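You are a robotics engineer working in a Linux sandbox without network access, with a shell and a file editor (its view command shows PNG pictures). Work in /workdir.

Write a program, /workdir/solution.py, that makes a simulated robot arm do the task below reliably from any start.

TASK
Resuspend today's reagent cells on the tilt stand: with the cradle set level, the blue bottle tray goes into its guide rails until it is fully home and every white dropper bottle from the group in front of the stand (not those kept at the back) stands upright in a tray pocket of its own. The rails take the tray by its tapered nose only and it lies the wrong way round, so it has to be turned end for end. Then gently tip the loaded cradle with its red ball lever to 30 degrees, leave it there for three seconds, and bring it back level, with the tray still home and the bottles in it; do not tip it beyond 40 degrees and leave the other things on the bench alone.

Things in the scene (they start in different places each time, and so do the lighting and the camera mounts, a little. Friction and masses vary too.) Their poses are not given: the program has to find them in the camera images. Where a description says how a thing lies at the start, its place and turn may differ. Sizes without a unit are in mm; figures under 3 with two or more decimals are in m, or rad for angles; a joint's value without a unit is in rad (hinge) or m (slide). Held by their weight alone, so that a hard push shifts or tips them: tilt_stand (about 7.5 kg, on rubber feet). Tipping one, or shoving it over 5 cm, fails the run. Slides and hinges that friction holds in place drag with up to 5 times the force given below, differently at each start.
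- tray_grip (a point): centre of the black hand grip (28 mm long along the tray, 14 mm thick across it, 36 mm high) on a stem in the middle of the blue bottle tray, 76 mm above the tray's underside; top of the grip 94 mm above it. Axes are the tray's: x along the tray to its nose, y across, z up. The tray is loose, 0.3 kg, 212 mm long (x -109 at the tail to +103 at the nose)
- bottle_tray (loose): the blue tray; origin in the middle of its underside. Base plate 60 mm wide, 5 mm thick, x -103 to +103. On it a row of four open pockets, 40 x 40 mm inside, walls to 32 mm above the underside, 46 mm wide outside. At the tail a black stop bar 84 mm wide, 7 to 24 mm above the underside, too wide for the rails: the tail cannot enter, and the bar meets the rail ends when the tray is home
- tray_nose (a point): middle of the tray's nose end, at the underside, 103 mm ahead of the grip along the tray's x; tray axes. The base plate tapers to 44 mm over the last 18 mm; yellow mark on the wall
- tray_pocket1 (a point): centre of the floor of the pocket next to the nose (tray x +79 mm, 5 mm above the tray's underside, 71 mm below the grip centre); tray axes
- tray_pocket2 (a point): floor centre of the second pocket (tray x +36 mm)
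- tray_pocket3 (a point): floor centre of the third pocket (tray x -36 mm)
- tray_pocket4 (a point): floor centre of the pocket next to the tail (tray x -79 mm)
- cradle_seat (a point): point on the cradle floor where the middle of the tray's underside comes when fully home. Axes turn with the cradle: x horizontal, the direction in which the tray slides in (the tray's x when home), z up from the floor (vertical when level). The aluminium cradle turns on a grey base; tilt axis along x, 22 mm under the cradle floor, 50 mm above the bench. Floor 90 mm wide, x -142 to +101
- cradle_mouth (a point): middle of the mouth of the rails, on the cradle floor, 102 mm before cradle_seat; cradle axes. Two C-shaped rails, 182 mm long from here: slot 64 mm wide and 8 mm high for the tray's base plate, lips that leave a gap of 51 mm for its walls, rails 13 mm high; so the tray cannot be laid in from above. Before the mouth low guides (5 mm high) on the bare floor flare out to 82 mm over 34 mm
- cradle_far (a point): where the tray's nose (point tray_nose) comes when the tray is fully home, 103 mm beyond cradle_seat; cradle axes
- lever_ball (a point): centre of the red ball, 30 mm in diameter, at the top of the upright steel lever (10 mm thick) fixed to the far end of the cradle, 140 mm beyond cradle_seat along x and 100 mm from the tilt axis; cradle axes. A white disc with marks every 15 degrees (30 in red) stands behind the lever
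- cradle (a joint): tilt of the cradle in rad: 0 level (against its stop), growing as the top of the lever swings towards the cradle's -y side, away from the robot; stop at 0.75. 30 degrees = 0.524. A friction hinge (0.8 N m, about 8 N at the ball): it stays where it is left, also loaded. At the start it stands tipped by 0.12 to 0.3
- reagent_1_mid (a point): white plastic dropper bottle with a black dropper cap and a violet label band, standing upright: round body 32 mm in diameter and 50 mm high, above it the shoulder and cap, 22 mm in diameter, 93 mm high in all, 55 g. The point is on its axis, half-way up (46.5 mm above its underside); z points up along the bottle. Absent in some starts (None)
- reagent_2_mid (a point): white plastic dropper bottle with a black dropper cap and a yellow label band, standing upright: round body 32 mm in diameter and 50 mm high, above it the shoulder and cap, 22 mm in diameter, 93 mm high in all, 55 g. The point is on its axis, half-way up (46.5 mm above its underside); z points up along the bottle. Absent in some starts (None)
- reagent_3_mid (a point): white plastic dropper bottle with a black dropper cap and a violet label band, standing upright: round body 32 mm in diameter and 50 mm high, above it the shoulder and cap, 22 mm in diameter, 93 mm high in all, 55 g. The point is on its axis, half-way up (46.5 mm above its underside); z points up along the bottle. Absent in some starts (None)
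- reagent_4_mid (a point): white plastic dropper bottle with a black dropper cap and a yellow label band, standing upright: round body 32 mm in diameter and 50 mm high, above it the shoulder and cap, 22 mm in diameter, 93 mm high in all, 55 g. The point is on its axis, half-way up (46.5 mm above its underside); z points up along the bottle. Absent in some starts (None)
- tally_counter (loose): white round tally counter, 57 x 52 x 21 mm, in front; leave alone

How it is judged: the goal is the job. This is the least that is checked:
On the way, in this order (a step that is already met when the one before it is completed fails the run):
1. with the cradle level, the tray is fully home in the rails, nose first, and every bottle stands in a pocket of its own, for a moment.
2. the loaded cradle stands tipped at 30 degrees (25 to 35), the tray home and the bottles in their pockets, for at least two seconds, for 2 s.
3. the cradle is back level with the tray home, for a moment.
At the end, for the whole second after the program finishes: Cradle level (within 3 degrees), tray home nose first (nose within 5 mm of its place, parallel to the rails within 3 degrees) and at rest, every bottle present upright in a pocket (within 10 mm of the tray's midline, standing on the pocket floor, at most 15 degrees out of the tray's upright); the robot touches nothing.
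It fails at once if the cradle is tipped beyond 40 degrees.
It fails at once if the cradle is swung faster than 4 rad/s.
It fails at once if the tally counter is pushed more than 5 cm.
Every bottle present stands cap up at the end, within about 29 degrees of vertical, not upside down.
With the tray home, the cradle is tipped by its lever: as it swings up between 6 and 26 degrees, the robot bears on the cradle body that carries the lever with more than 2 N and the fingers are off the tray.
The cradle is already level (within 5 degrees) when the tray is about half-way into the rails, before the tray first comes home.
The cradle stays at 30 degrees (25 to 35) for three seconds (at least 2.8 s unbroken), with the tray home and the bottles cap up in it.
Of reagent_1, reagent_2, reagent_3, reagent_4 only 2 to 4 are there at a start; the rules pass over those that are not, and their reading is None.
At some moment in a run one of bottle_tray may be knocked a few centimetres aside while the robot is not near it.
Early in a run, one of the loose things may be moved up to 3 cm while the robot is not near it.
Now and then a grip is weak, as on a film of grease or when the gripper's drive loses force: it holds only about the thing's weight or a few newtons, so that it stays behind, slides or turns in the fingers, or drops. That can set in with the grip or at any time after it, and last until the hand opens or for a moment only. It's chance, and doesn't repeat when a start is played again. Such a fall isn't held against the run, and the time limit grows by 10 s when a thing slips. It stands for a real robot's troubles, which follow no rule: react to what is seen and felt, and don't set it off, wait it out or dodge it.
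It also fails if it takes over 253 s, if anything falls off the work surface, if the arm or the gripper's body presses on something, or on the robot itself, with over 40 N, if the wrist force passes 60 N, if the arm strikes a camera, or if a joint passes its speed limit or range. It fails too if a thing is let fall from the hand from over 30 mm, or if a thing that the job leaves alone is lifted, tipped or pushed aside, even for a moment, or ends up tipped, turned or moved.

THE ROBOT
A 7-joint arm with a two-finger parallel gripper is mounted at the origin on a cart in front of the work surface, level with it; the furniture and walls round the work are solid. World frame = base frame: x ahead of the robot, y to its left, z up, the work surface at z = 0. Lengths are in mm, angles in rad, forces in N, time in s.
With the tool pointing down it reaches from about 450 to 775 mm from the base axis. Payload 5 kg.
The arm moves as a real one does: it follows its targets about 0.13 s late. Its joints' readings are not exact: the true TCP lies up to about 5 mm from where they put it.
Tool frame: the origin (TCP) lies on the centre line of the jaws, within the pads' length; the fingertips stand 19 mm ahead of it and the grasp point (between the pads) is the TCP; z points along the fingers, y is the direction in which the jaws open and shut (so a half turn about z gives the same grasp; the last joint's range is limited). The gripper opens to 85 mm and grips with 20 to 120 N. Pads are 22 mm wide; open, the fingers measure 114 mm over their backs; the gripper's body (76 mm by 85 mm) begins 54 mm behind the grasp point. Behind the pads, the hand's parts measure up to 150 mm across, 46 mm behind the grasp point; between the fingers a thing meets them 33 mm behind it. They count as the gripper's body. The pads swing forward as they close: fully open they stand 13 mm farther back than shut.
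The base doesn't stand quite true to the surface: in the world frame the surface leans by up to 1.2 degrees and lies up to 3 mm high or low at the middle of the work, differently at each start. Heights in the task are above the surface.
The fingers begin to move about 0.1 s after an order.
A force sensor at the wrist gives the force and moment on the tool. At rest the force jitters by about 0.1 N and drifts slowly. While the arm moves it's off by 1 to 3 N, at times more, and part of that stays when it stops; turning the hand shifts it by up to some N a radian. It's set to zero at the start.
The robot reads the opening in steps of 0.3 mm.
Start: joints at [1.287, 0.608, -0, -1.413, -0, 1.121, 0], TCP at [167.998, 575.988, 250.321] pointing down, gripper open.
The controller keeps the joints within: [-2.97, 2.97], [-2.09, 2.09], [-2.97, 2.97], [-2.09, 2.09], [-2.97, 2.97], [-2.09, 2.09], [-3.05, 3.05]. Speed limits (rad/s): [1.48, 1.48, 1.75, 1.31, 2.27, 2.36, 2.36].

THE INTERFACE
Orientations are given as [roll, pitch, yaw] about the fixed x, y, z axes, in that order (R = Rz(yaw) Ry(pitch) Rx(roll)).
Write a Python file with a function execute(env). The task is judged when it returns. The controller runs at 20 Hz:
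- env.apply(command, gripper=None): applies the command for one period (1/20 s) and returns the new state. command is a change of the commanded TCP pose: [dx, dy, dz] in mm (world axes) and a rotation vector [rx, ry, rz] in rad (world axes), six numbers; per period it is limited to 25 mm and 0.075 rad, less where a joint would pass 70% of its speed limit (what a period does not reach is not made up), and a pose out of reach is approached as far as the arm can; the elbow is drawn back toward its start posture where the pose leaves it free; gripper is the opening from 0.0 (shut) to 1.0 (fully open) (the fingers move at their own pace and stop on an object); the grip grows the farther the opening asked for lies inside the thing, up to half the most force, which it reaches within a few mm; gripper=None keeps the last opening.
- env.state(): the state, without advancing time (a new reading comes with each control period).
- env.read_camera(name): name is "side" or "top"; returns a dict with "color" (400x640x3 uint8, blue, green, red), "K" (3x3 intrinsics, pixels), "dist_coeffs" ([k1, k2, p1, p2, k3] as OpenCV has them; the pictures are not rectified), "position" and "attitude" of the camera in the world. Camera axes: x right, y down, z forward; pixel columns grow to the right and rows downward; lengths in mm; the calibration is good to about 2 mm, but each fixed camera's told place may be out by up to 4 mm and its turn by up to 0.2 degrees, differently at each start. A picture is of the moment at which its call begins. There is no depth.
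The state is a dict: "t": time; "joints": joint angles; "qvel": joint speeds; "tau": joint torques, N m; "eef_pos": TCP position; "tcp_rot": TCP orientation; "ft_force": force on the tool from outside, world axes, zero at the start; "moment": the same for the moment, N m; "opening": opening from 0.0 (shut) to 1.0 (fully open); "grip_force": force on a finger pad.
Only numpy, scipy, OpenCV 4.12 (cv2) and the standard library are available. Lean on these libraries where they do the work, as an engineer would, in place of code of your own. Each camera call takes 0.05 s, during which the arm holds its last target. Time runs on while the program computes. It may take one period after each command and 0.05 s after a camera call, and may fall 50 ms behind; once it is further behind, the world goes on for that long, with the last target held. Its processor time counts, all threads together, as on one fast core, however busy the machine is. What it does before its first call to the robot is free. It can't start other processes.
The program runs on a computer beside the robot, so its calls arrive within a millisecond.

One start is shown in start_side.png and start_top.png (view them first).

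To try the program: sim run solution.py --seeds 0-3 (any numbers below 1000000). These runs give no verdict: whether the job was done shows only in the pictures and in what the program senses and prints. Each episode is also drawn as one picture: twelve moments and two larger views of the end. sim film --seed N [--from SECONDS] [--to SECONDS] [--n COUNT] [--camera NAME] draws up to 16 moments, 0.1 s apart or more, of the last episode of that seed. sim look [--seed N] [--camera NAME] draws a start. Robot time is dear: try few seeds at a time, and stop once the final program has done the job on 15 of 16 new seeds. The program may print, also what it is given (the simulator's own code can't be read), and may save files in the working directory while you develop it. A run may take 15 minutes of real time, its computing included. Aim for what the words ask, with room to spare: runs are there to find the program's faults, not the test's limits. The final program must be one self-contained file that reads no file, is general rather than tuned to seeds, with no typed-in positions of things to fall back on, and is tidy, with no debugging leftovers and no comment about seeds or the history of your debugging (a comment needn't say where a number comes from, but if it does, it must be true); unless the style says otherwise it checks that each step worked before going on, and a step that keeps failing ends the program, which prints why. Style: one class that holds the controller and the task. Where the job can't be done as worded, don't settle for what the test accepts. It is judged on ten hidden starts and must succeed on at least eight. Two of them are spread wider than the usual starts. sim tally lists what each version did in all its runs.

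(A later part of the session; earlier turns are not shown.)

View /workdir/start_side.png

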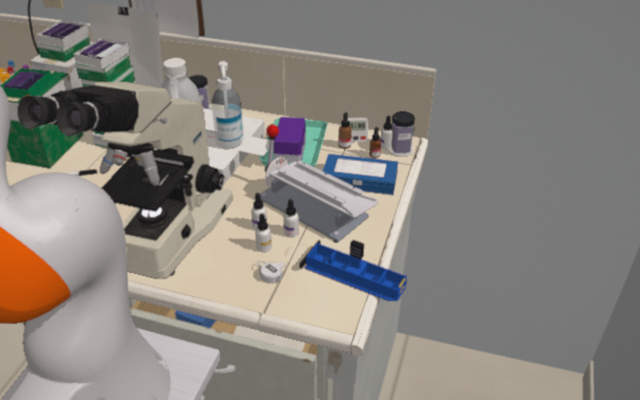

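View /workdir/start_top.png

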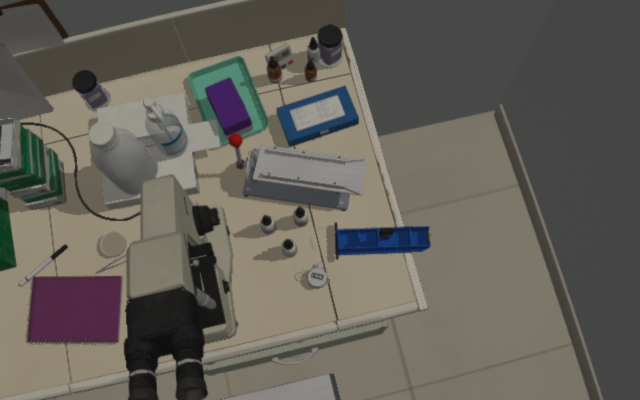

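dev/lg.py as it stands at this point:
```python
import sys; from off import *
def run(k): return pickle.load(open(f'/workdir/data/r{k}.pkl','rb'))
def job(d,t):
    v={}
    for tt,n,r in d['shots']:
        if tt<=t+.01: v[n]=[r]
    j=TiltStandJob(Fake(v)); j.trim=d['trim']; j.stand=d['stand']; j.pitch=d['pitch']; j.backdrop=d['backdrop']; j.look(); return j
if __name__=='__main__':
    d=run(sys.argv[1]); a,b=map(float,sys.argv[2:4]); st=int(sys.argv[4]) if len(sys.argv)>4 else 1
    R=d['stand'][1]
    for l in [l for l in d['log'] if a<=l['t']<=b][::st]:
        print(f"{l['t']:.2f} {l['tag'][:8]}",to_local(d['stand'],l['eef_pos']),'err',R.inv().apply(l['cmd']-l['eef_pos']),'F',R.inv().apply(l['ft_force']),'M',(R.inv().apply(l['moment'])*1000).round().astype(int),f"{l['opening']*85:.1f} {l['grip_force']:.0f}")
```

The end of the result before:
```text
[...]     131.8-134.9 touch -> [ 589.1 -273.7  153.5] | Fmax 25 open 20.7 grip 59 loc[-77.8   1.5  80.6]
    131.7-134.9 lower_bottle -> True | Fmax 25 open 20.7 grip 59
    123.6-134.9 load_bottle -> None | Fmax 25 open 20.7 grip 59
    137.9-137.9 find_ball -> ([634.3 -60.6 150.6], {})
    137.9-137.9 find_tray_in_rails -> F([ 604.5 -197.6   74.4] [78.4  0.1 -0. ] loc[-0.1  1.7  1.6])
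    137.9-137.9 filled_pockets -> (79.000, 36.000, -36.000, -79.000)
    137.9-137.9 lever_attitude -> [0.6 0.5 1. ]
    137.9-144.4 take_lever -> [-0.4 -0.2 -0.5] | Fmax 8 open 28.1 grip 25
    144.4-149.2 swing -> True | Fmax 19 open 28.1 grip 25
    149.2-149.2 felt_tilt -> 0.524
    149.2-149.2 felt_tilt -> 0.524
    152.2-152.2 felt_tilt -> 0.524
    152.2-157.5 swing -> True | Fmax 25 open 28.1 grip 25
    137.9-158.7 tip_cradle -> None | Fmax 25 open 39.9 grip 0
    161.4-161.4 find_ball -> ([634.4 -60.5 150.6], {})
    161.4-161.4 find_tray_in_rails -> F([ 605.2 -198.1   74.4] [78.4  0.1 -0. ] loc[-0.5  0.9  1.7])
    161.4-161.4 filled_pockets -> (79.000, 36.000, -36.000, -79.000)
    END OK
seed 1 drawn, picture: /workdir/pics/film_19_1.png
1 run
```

View /workdir/pics/film_19_1.png

```bash
cd /workdir/dev; python3 lg.py 36806 38 42.5 2; python3 lg.py 36806 92.3 93.3 1;python3 lg.py 36806 143 158 6
```

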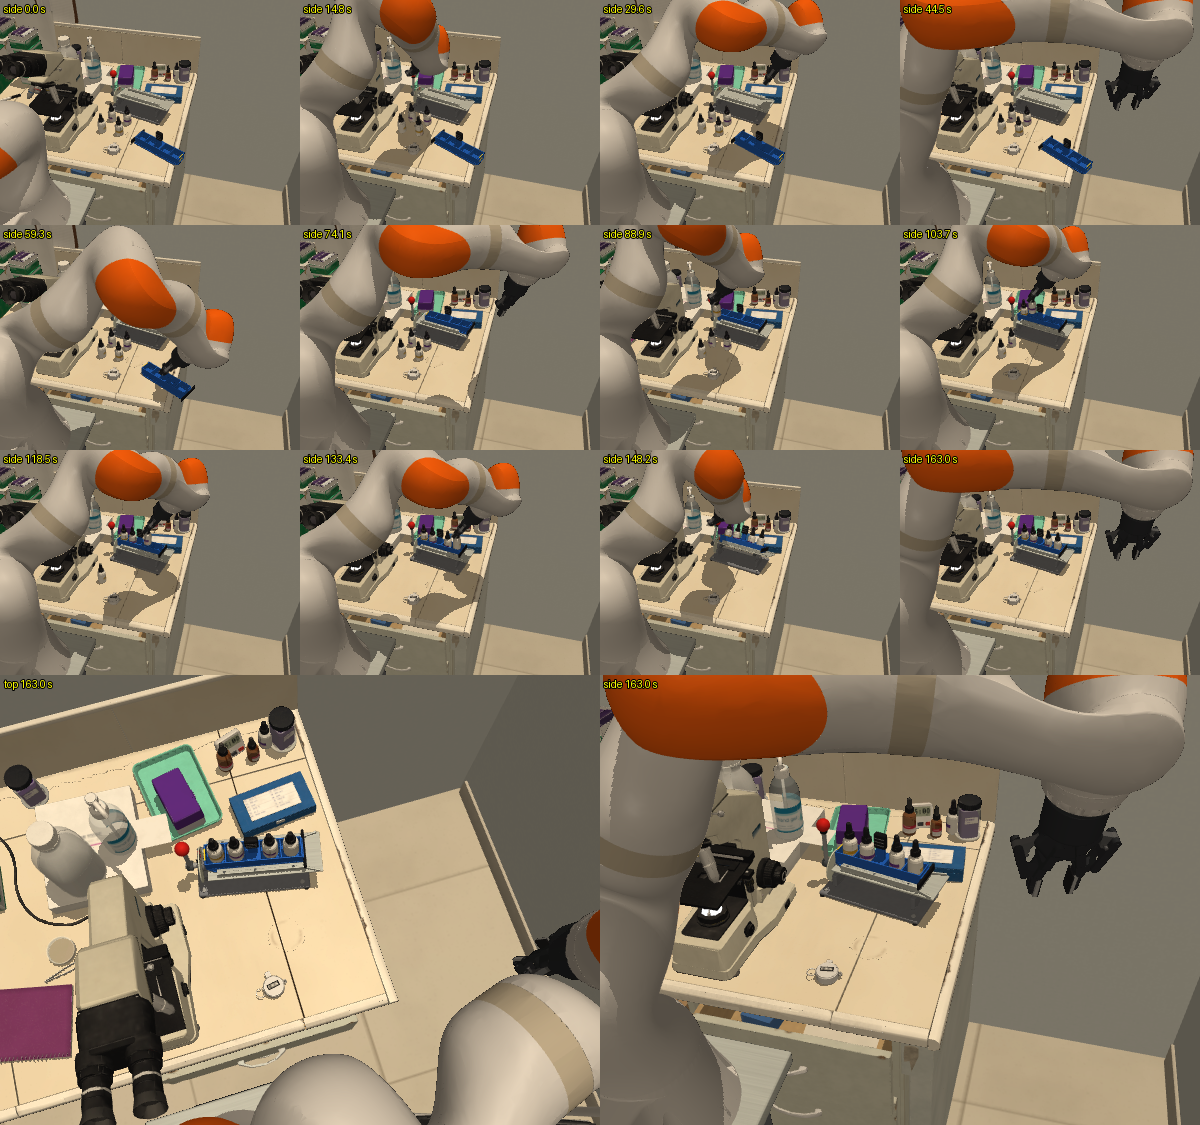

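```text
38.02 grip_tra [-174.7  191.     7.7] err [-0.  -0.  -1.3] F [ 1.4  1.  -0.3] M [ -2   4 -23] 50.0 0
38.12 grip_tra [-174.7  191.     6.6] err [-0.  -0.  -0.3] F [1.3 1.  0.1] M [  1   3 -31] 50.0 0
38.22 grip_tra [-174.7  191.     6.4] err [-0.  -0.  -0.1] F [ 1.4  0.9 -0.1] M [  7   5 -35] 44.0 0
38.32 grip_tra [-174.7  191.     6.3] err [-0. -0. -0.] F [ 1.4  0.9 -0.1] M [  1   1 -13] 29.3 0
38.42 grip_tra [-174.7  190.9    6.4] err [ 0.   0.1 -0. ] F [ 0.4 -2.6  0.5] M [-486  142   -9] 14.5 1
38.52 grip_tra [-174.7  191.     6.3] err [-0. -0.  0.] F [ 1.1  0.5 -0.3] M [ 48  19 -24] 13.3 62
38.62 grip_tra [-174.7  191.     6.3] err [-0.  -0.1  0.1] F [ 1.5  1.  -2.7] M [ 43   1 -28] 13.3 61
38.72 turn_tra [-174.6  191.     6.7] err [-0.1 -0.1  3.9] F [ 1.4  0.7 -1.8] M [ -2   5 -36] 13.9 14
38.82 turn_tra [-174.6  191.    10.7] err [-0.1 -0.1 11. ] F [ 1.1  0.1 -1.9] M [-96  22 -23] 13.9 12
38.92 turn_tra [-174.7  191.    20.5] err [-0.  -0.1 17.1] F [ 1.1  0.9 -2.2] M [-67  22 -34] 13.9 8
39.02 turn_tra [-174.7  190.9   35.3] err [-0.1  0.1 21.1] F [ 1.8  1.6 -1.5] M [-133   33  -35] 13.6 11
39.12 turn_tra [-174.8  190.8   53.1] err [-0.   0.1 22.6] F [ 1.5  1.6 -0.3] M [ -4   0 -29] 5.3 0
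39.22 turn_tra [-174.8  190.7   72. ] err [ 0.   0.2 21.7] F [1.8 1.7 0.5] M [ -4   3 -25] 2.1 0
39.32 turn_tra [-174.9  190.7   89.8] err [ 0.1  0.2 18.2] F [ 2.1  1.8 -0.1] M [  3   2 -23] 2.1 0
39.42 turn_tra [-174.9  190.7  104.4] err [ 0.1  0.2 12.3] F [1.4 1.8 0.7] M [  5   9 -30] 2.1 0
39.52 turn_tra [-174.9  190.7  113.9] err [0.1 0.2 4.5] F [1.2 0.8 1.7] M [ -6  -3 -26] 2.1 0
39.62  [-174.9  190.8  117.4] err [0.1 0.1 1. ] F [1.3 0.5 0.5] M [  1  -4 -22] 2.1 0
39.72  [-174.8  190.9  118.1] err [0.  0.  0.2] F [1.6 1.2 0.1] M [ -6  -5 -24] 15.4 0
39.82  [-174.8  190.9  118.3] err [-0.   0.   0.1] F [ 1.5  1.4 -0. ] M [  6  -8 -26] 30.2 0
39.92  [-174.8  190.9  118.3] err [-0.  0.  0.] F [ 1.6  1.5 -0.1] M [ -5  -4 -32] 39.9 0
40.02  [-174.8  190.9  118.3] err [-0.  0.  0.] F [ 1.4  1.2 -0.4] M [  5   3 -36] 39.9 0
40.12  [-174.8  190.9  118.4] err [-0.  -0.   1.9] F [ 1.5  1.5 -0.6] M [ -7 -11 -29] 39.9 0
40.22  [-174.8  191.   121.1] err [-0.1 -0.1 10.3] F [ 2.3  1.6 -1.7] M [ -3   5 -24] 39.9 0
40.32  [-174.8  191.   129.8] err [-0.1 -0.  11.4] F [1.5 1.  0.2] M [ -6  -3 -16] 39.9 0
40.42  [-174.9  190.8  138.3] err [-0.3  0.2  4. ] F [1.6 0.7 1.5] M [ -2   4 -25] 39.9 0
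40.52  [-175.4  190.9  141.6] err [-2.5  0.6  2.7] F [ 2.1  0.8 -0.5] M [ -5 -30 -25] 39.9 0
40.62  [-177.7  191.4  144.1] err [-5.3  1.1  4.1] F [ 1.9  0.7 -0.9] M [-12 -31 -31] 39.9 0
40.72  [-182.4  192.4  147.7] err [-8.   1.7  6. ] F [ 2.   0.8 -1.1] M [ -4 -32 -32] 39.9 0
40.82  [-189.2  193.8  152.9] err [-10.4   2.4   7.8] F [1.8 0.7 0.1] M [  7   1 -26] 39.9 0
40.92  [-198.1  195.8  159.6] err [-12.5   3.2   9.4] F [ 2.2  0.7 -0.1] M [ 10 -15 -17] 39.9 0
41.02  [-208.8  198.5  167.7] err [-14.4   4.   10.9] F [2.2 1.1 0.1] M [ 11  -2 -42] 39.9 0
41.12  [-221.   201.8  176.8] err [-16.    5.   12.1] F [2.2 0.3 0.3] M [ 30   1 -13] 39.9 0
41.22  [-234.5  205.9  187. ] err [-17.2   5.9  13.1] F [ 1.1  0.  -0.7] M [ 31  18 -12] 39.9 0
41.32  [-248.9  210.6  197.9] err [-18.3   6.9  14. ] F [1.4 1.4 0. ] M [ 51  33 -35] 39.9 0
41.42  [-263.6  216.1  209. ] err [-19.6   8.1  15. ] F [0.5 1.4 0.9] M [ 51  45 -14] 39.9 0
41.52  [-278.2  222.   220.1] err [-21.1   9.5  16.2] F [-0.  -0.1  0.8] M [85 41 -1] 39.9 0
41.62  [-292.9  228.5  231.3] err [-22.5  11.   17.4] F [ 1.   1.9 -1.2] M [ 97  66 -14] 39.9 0
41.72  [-307.5  235.7  242.6] err [-23.7  12.4  18.5] F [ 1.   1.9 -0.2] M [ 98  88 -18] 39.9 0
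41.82  [-322.1  243.3  253.9] err [-24.4  13.6  19.1] F [0.  1.8 0.4] M [107  75 -11] 39.9 0
41.92  [-336.5  251.6  265.2] err [-24.4  14.3  19.3] F [0.3 1.4 1.2] M [117  87  -9] 39.9 0
42.02  [-350.8  260.4  276.5] err [-23.5  14.5  18.8] F [-0.1  2.1 -0. ] M [141  99  -3] 39.9 0
42.12  [-364.3  269.3  287.3] err [-22.2  14.3  17.9] F [-0.9  1.2  0. ] M [154 112  -4] 39.9 0
42.22  [-376.7  278.   297.4] err [-20.6  13.6  16.7] F [-0.7  1.6  0.7] M [175 129  -1] 39.9 0
42.32  [-387.7  286.2  306.5] err [-18.8  12.7  15.3] F [-0.3 -0.2  1.2] M [168 132  12] 39.9 0
42.42  [-397.2  293.6  314.4] err [-16.8  11.4  13.7] F [-0.3  1.7 -0. ] M [201 140  -3] 39.9 0
92.33 touch [80.1  1.5 85.1] err [ 0.1 -0.  -1.9] F [-0.3 -0.5 -0.8] M [216 652  11] 20.7 59
92.38 touch [80.1  1.5 84.3] err [ 0.1 -0.  -1.9] F [ 0.   0.2 -1. ] M [212 664  12] 20.7 59
92.43 touch [80.1  1.5 83.6] err [ 0.1 -0.  -2. ] F [ 0.4  0.1 -0.9] M [219 660   5] 20.7 59
92.48 touch [80.1  1.5 82.7] err [ 0.1 -0.  -1.9] F [-0.1  0.6 -0.9] M [204 651   1] 20.7 59
92.53 touch [80.1  1.5 82. ] err [ 0.1 -0.  -2. ] F [-0.4  0.1 -0.9] M [218 657  -2] 20.7 59
92.58 touch [80.1  1.5 81.2] err [ 0.1 -0.  -2. ] F [-0.3 -0.  -0.7] M [208 653  19] 20.7 59
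92.63 touch [80.1  1.5 80.4] err [ 0.1 -0.  -2. ] F [-0.1  0.2 -0.8] M [198 659  11] 20.7 59
92.68 touch [80.1  1.4 79.7] err [ 0.1  0.  -2.1] F [-1.7  0.5 16.1] M [ -39 -918   54] 20.7 60
92.73 touch [80.2  1.2 79.5] err [-0.1  0.2  0.5] F [-3.   2.9 25.9] M [  201 -1777   257] 20.7 61
92.78 touch [80.2  1.2 79.7] err [-0.1  0.2  0.3] F [-1.8  2.3 13.4] M [ 471 -608  251] 20.7 60
92.83 touch [80.1  1.3 79.9] err [-0.   0.1  0.1] F [-0.8  1.3  5.1] M [393  82 130] 20.7 59
92.88 touch [80.1  1.4 80. ] err [0. 0. 0.] F [-0.4  0.5  1.8] M [330 373  84] 20.7 59
92.93 touch [80.1  1.4 80. ] err [ 0. -0. -0.] F [-0.3  0.5  0.3] M [283 491  59] 20.7 59
92.98  [80.1  1.4 80.1] err [ 0.1 -0.  -0. ] F [-0.1  0.2  0.1] M [250 549  43] 20.7 59
93.03  [80.1  1.4 80.1] err [ 0.1 -0.  -0.1] F [-0.3  0.  -0.3] M [238 566  17] 20.7 59
93.08  [80.   1.4 80.1] err [ 0.1 -0.  -0.1] F [-0.3 -0.1 -0.4] M [197 596   4] 26.6 0
93.13  [80.1  1.4 80.1] err [ 0.1 -0.  -0.1] F [-0.3 -0.1 -0.4] M [185 593   6] 34.0 0
93.18  [80.1  1.4 80.1] err [ 0.1 -0.  -0.1] F [-0.4 -0.2 -0.2] M [186 589   8] 36.1 0
93.23  [80.1  1.4 80.1] err [ 0.1 -0.  -0.1] F [-0.2 -0.2 -0.4] M [202 591  -2] 36.1 0
93.28  [80.   1.4 80.1] err [ 0.1 -0.  -0.1] F [-0.3 -0.1 -0.5] M [185 603   1] 36.1 0
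143.00 take_lev [135.9   3.5 136.3] err [ 0.1 -0.  -7. ] F [-0.   0.3  0.1] M [456 592   8] 42.0 0
143.30 take_lev [135.9   3.5 117.3] err [ 0.1 -0.  -8. ] F [ 0.   0.4 -0.6] M [460 587  16] 42.0 0
143.60 take_lev [135.9   3.6  98.5] err [ 0.1 -0.  -6.2] F [ 0.8  0.1 -0.1] M [469 584   8] 42.0 0
143.90 take_lev [135.9   3.6  86.9] err [ 0.1 -0.1 -1.6] F [-0.1  0.1 -0.6] M [468 595   0] 42.0 0
144.20 take_lev [135.9   3.5  85.4] err [ 0.1 -0.  -0.1] F [-5.1 -6.1  2.5] M [ -782   932 -1031] 29.0 7
144.50 swing [135.7   3.3  85.5] err [ 0.2 -0.4 -0.1] F [-3.2  3.1  4.1] M [440 555   8] 28.1 25
144.80 swing [135.8   2.2  85.5] err [-0.1 -1.2  0.2] F [-4.5 11.5  4.8] M [1849  692  797] 28.1 26
145.10 swing [135.8   0.6  85.6] err [-0.3 -1.5  0.3] F [-3.2 13.9  3. ] M [2594  592 1181] 28.1 26
145.40 swing [135.8  -1.   85.6] err [-0.4 -1.7  0.3] F [-3.  15.6  2.8] M [3189  478 1455] 28.1 26
145.70 swing [135.9  -2.8  85.7] err [-0.6 -1.8  0.2] F [-1.8 15.4  4.3] M [2969  138 1736] 28.1 26
146.00 swing [135.9  -5.6  85.7] err [-0.6 -2.8  0.1] F [-0.6 15.2  9.4] M [2324 -579 1846] 28.1 26
146.30 swing [136.  -10.9  85.3] err [-0.7 -3.4 -0. ] F [-0.3 16.   2.9] M [3334   66 1928] 28.1 26
146.60 swing [136.1 -16.8  84.4] err [-0.8 -3.4 -0.3] F [ 2.  12.6  6. ] M [2466 -457 1806] 28.1 26
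146.90 swing [136.2 -22.6  82.9] err [-0.8 -3.4 -0.3] F [ 3.2 14.2  0.7] M [2941  -35 1899] 28.1 26
147.20 swing [136.3 -28.3  81.1] err [-0.8 -3.3 -0.6] F [ 2.1 13.7  3.8] M [2783 -365 1907] 28.1 26
147.50 swing [136.5 -33.9  78.9] err [-0.8 -3.3 -0.7] F [ 2.1 14.1  3.3] M [2908 -314 1894] 28.1 26
147.80 swing [136.6 -39.4  76.4] err [-0.8 -3.1 -0.9] F [ 3.4 12.4  2.2] M [2525 -347 1760] 28.1 26
148.10 swing [136.7 -44.   73.8] err [-0.7 -2.1 -0.5] F [ 3.1 12.2  0.7] M [2528  -41 1690] 28.1 26
148.40 swing [136.7 -46.1  72.4] err [-0.7 -1.6 -0.1] F [ 2.1 12.3  0.8] M [2541   71 1611] 28.1 26
148.70 swing [136.7 -47.1  71.7] err [-0.6 -0.6  0.2] F [ 0.2 12.2  3.2] M [2500    7 1472] 28.1 26
149.00 swing [136.6 -46.8  71.9] err [-0.5 -0.5  0.2] F [ 2.9  4.8 -1.7] M [1689   95  884] 28.1 26
149.30 tip_crad [136.6 -46.7  71.9] err [-0.4 -0.5  0.1] F [ 2.7  2.8 -2.4] M [1457  198  676] 28.1 25
149.60 tip_crad [136.6 -46.7  71.9] err [-0.4 -0.5  0.1] F [ 2.8  2.8 -2.4] M [1446  195  662] 28.1 25
149.90 tip_crad [136.6 -46.7  71.9] err [-0.4 -0.5  0.1] F [ 2.6  2.8 -2.5] M [1445  207  669] 28.1 25
150.20 tip_crad [136.6 -46.7  71.9] err [-0.4 -0.5  0.1] F [ 2.5  2.8 -2.3] M [1442  207  652] 28.1 25
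150.50 tip_crad [136.6 -46.7  71.9] err [-0.4 -0.5  0.1] F [ 2.5  2.8 -2.3] M [1450  208  650] 28.1 25
150.80 tip_crad [136.6 -46.7  71.9] err [-0.4 -0.5  0.1] F [ 2.6  2.7 -2.3] M [1446  216  662] 28.1 25
151.10 tip_crad [136.6 -46.7  71.9] err [-0.4 -0.5  0.1] F [ 2.6  2.8 -2.1] M [1443  208  655] 28.1 25
151.40 tip_crad [136.6 -46.7  71.9] err [-0.4 -0.5  0.1] F [ 2.6  2.7 -2.3] M [1439  219  654] 28.1 25
151.70 tip_crad [136.6 -46.7  71.9] err [-0.4 -0.5  0.1] F [ 2.7  2.8 -2.4] M [1438  217  655] 28.1 25
152.00 tip_crad [136.6 -46.7  71.9] err [-0.4 -0.5  0.1] F [ 2.5  2.8 -2.3] M [1436  216  644] 28.1 25
152.30 swing [136.6 -46.5  72. ] err [-0.3  0.1  0.4] F [ 4.2 -1.7 -6.4] M [1082  404  312] 28.1 25
152.60 swing [136.6 -45.2  72.7] err [-0.   0.6  0.4] F [ 4.4 -6.4 -8.8] M [ 424  744 -151] 28.1 25
152.90 swing [136.7 -43.1  73.9] err [0.2 1.7 0.7] F [  4.2 -10.4  -9.9] M [-410 1088 -590] 28.1 25
153.20 swing [136.8 -38.6  76.3] err [0.3 2.7 0.7] F [  4.4 -13.2  -6.8] M [-1408   729 -1095] 28.1 25
153.50 swing [136.9 -33.4  78.9] err [0.5 3.2 0.3] F [  3.3 -15.7  -1.5] M [-2367   345 -1470] 28.1 25
153.80 swing [137.  -28.1  81.4] err [0.6 3.5 0. ] F [  2.6 -17.3   3.1] M [-2984   -57 -1661] 28.1 25
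154.10 swing [137.  -22.6  83.7] err [ 0.6  3.7 -0.2] F [  1.7 -18.    5.6] M [-3352  -112 -1799] 28.1 25
154.40 swing [137.  -17.   85.7] err [ 0.7  3.8 -0.4] F [  0.6 -17.8   9.5] M [-3639  -452 -1822] 28.1 25
154.70 swing [137.  -11.2  87.5] err [ 0.7  3.9 -0.5] F [  0.5 -16.8  12.5] M [-3810  -703 -1792] 28.1 25
155.00 swing [137.   -6.7  88.7] err [ 0.7  2.6 -0.7] F [  0.1 -16.3  12. ] M [-3635  -654 -1722] 28.1 25
155.30 swing [137.   -4.5  89.4] err [ 0.7  2.1 -0.7] F [ -0.6 -15.3   6.8] M [-3019   -24 -1690] 28.1 25
155.60 swing [137.   -2.6  89.9] err [ 0.7  2.  -0.6] F [ -4.2 -14.3  -2.7] M [-1632  1678 -2065] 28.1 24
155.90 swing [136.7  -0.7  89.9] err [ 0.9  1.9 -0.5] F [ -2.3 -13.7   1. ] M [-2320   876 -1819] 28.1 24
156.20 swing [136.7   1.   90.1] err [ 0.9  2.  -0.6] F [ -1.7 -14.8   2.4] M [-2604   717 -1822] 28.1 24
156.50 swing [136.7   2.8  90.3] err [ 0.8  2.  -0.6] F [ -2.5 -14.1   5.7] M [-2680   376 -1756] 28.1 24
156.80 swing [136.6   4.6  90.5] err [ 0.8  2.  -0.6] F [ -1.5 -14.5   4.8] M [-2759   433 -1757] 28.1 24
157.10 swing [136.7   5.1  90.7] err [ 0.9  1.  -0.8] F [  1.2 -21.    0.5] M [-3291   362 -2140] 28.1 24
157.40 swing [136.8   4.4  90.6] err [ 0.7  0.7 -0.4] F [-4.3 -7.6  5.9] M [-1633   669 -1244] 28.1 25
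157.70 tip_crad [137.3   5.   90.4] err [ 0.2  0.  -0.1] F [-0.1  0.1 -0.4] M [476 579  12] 39.6 0
158.00 tip_crad [137.4   5.   90.6] err [ 0.1 -0.1  2.8] F [-0.5  0.  -1.5] M [483 613   5] 39.9 0
```

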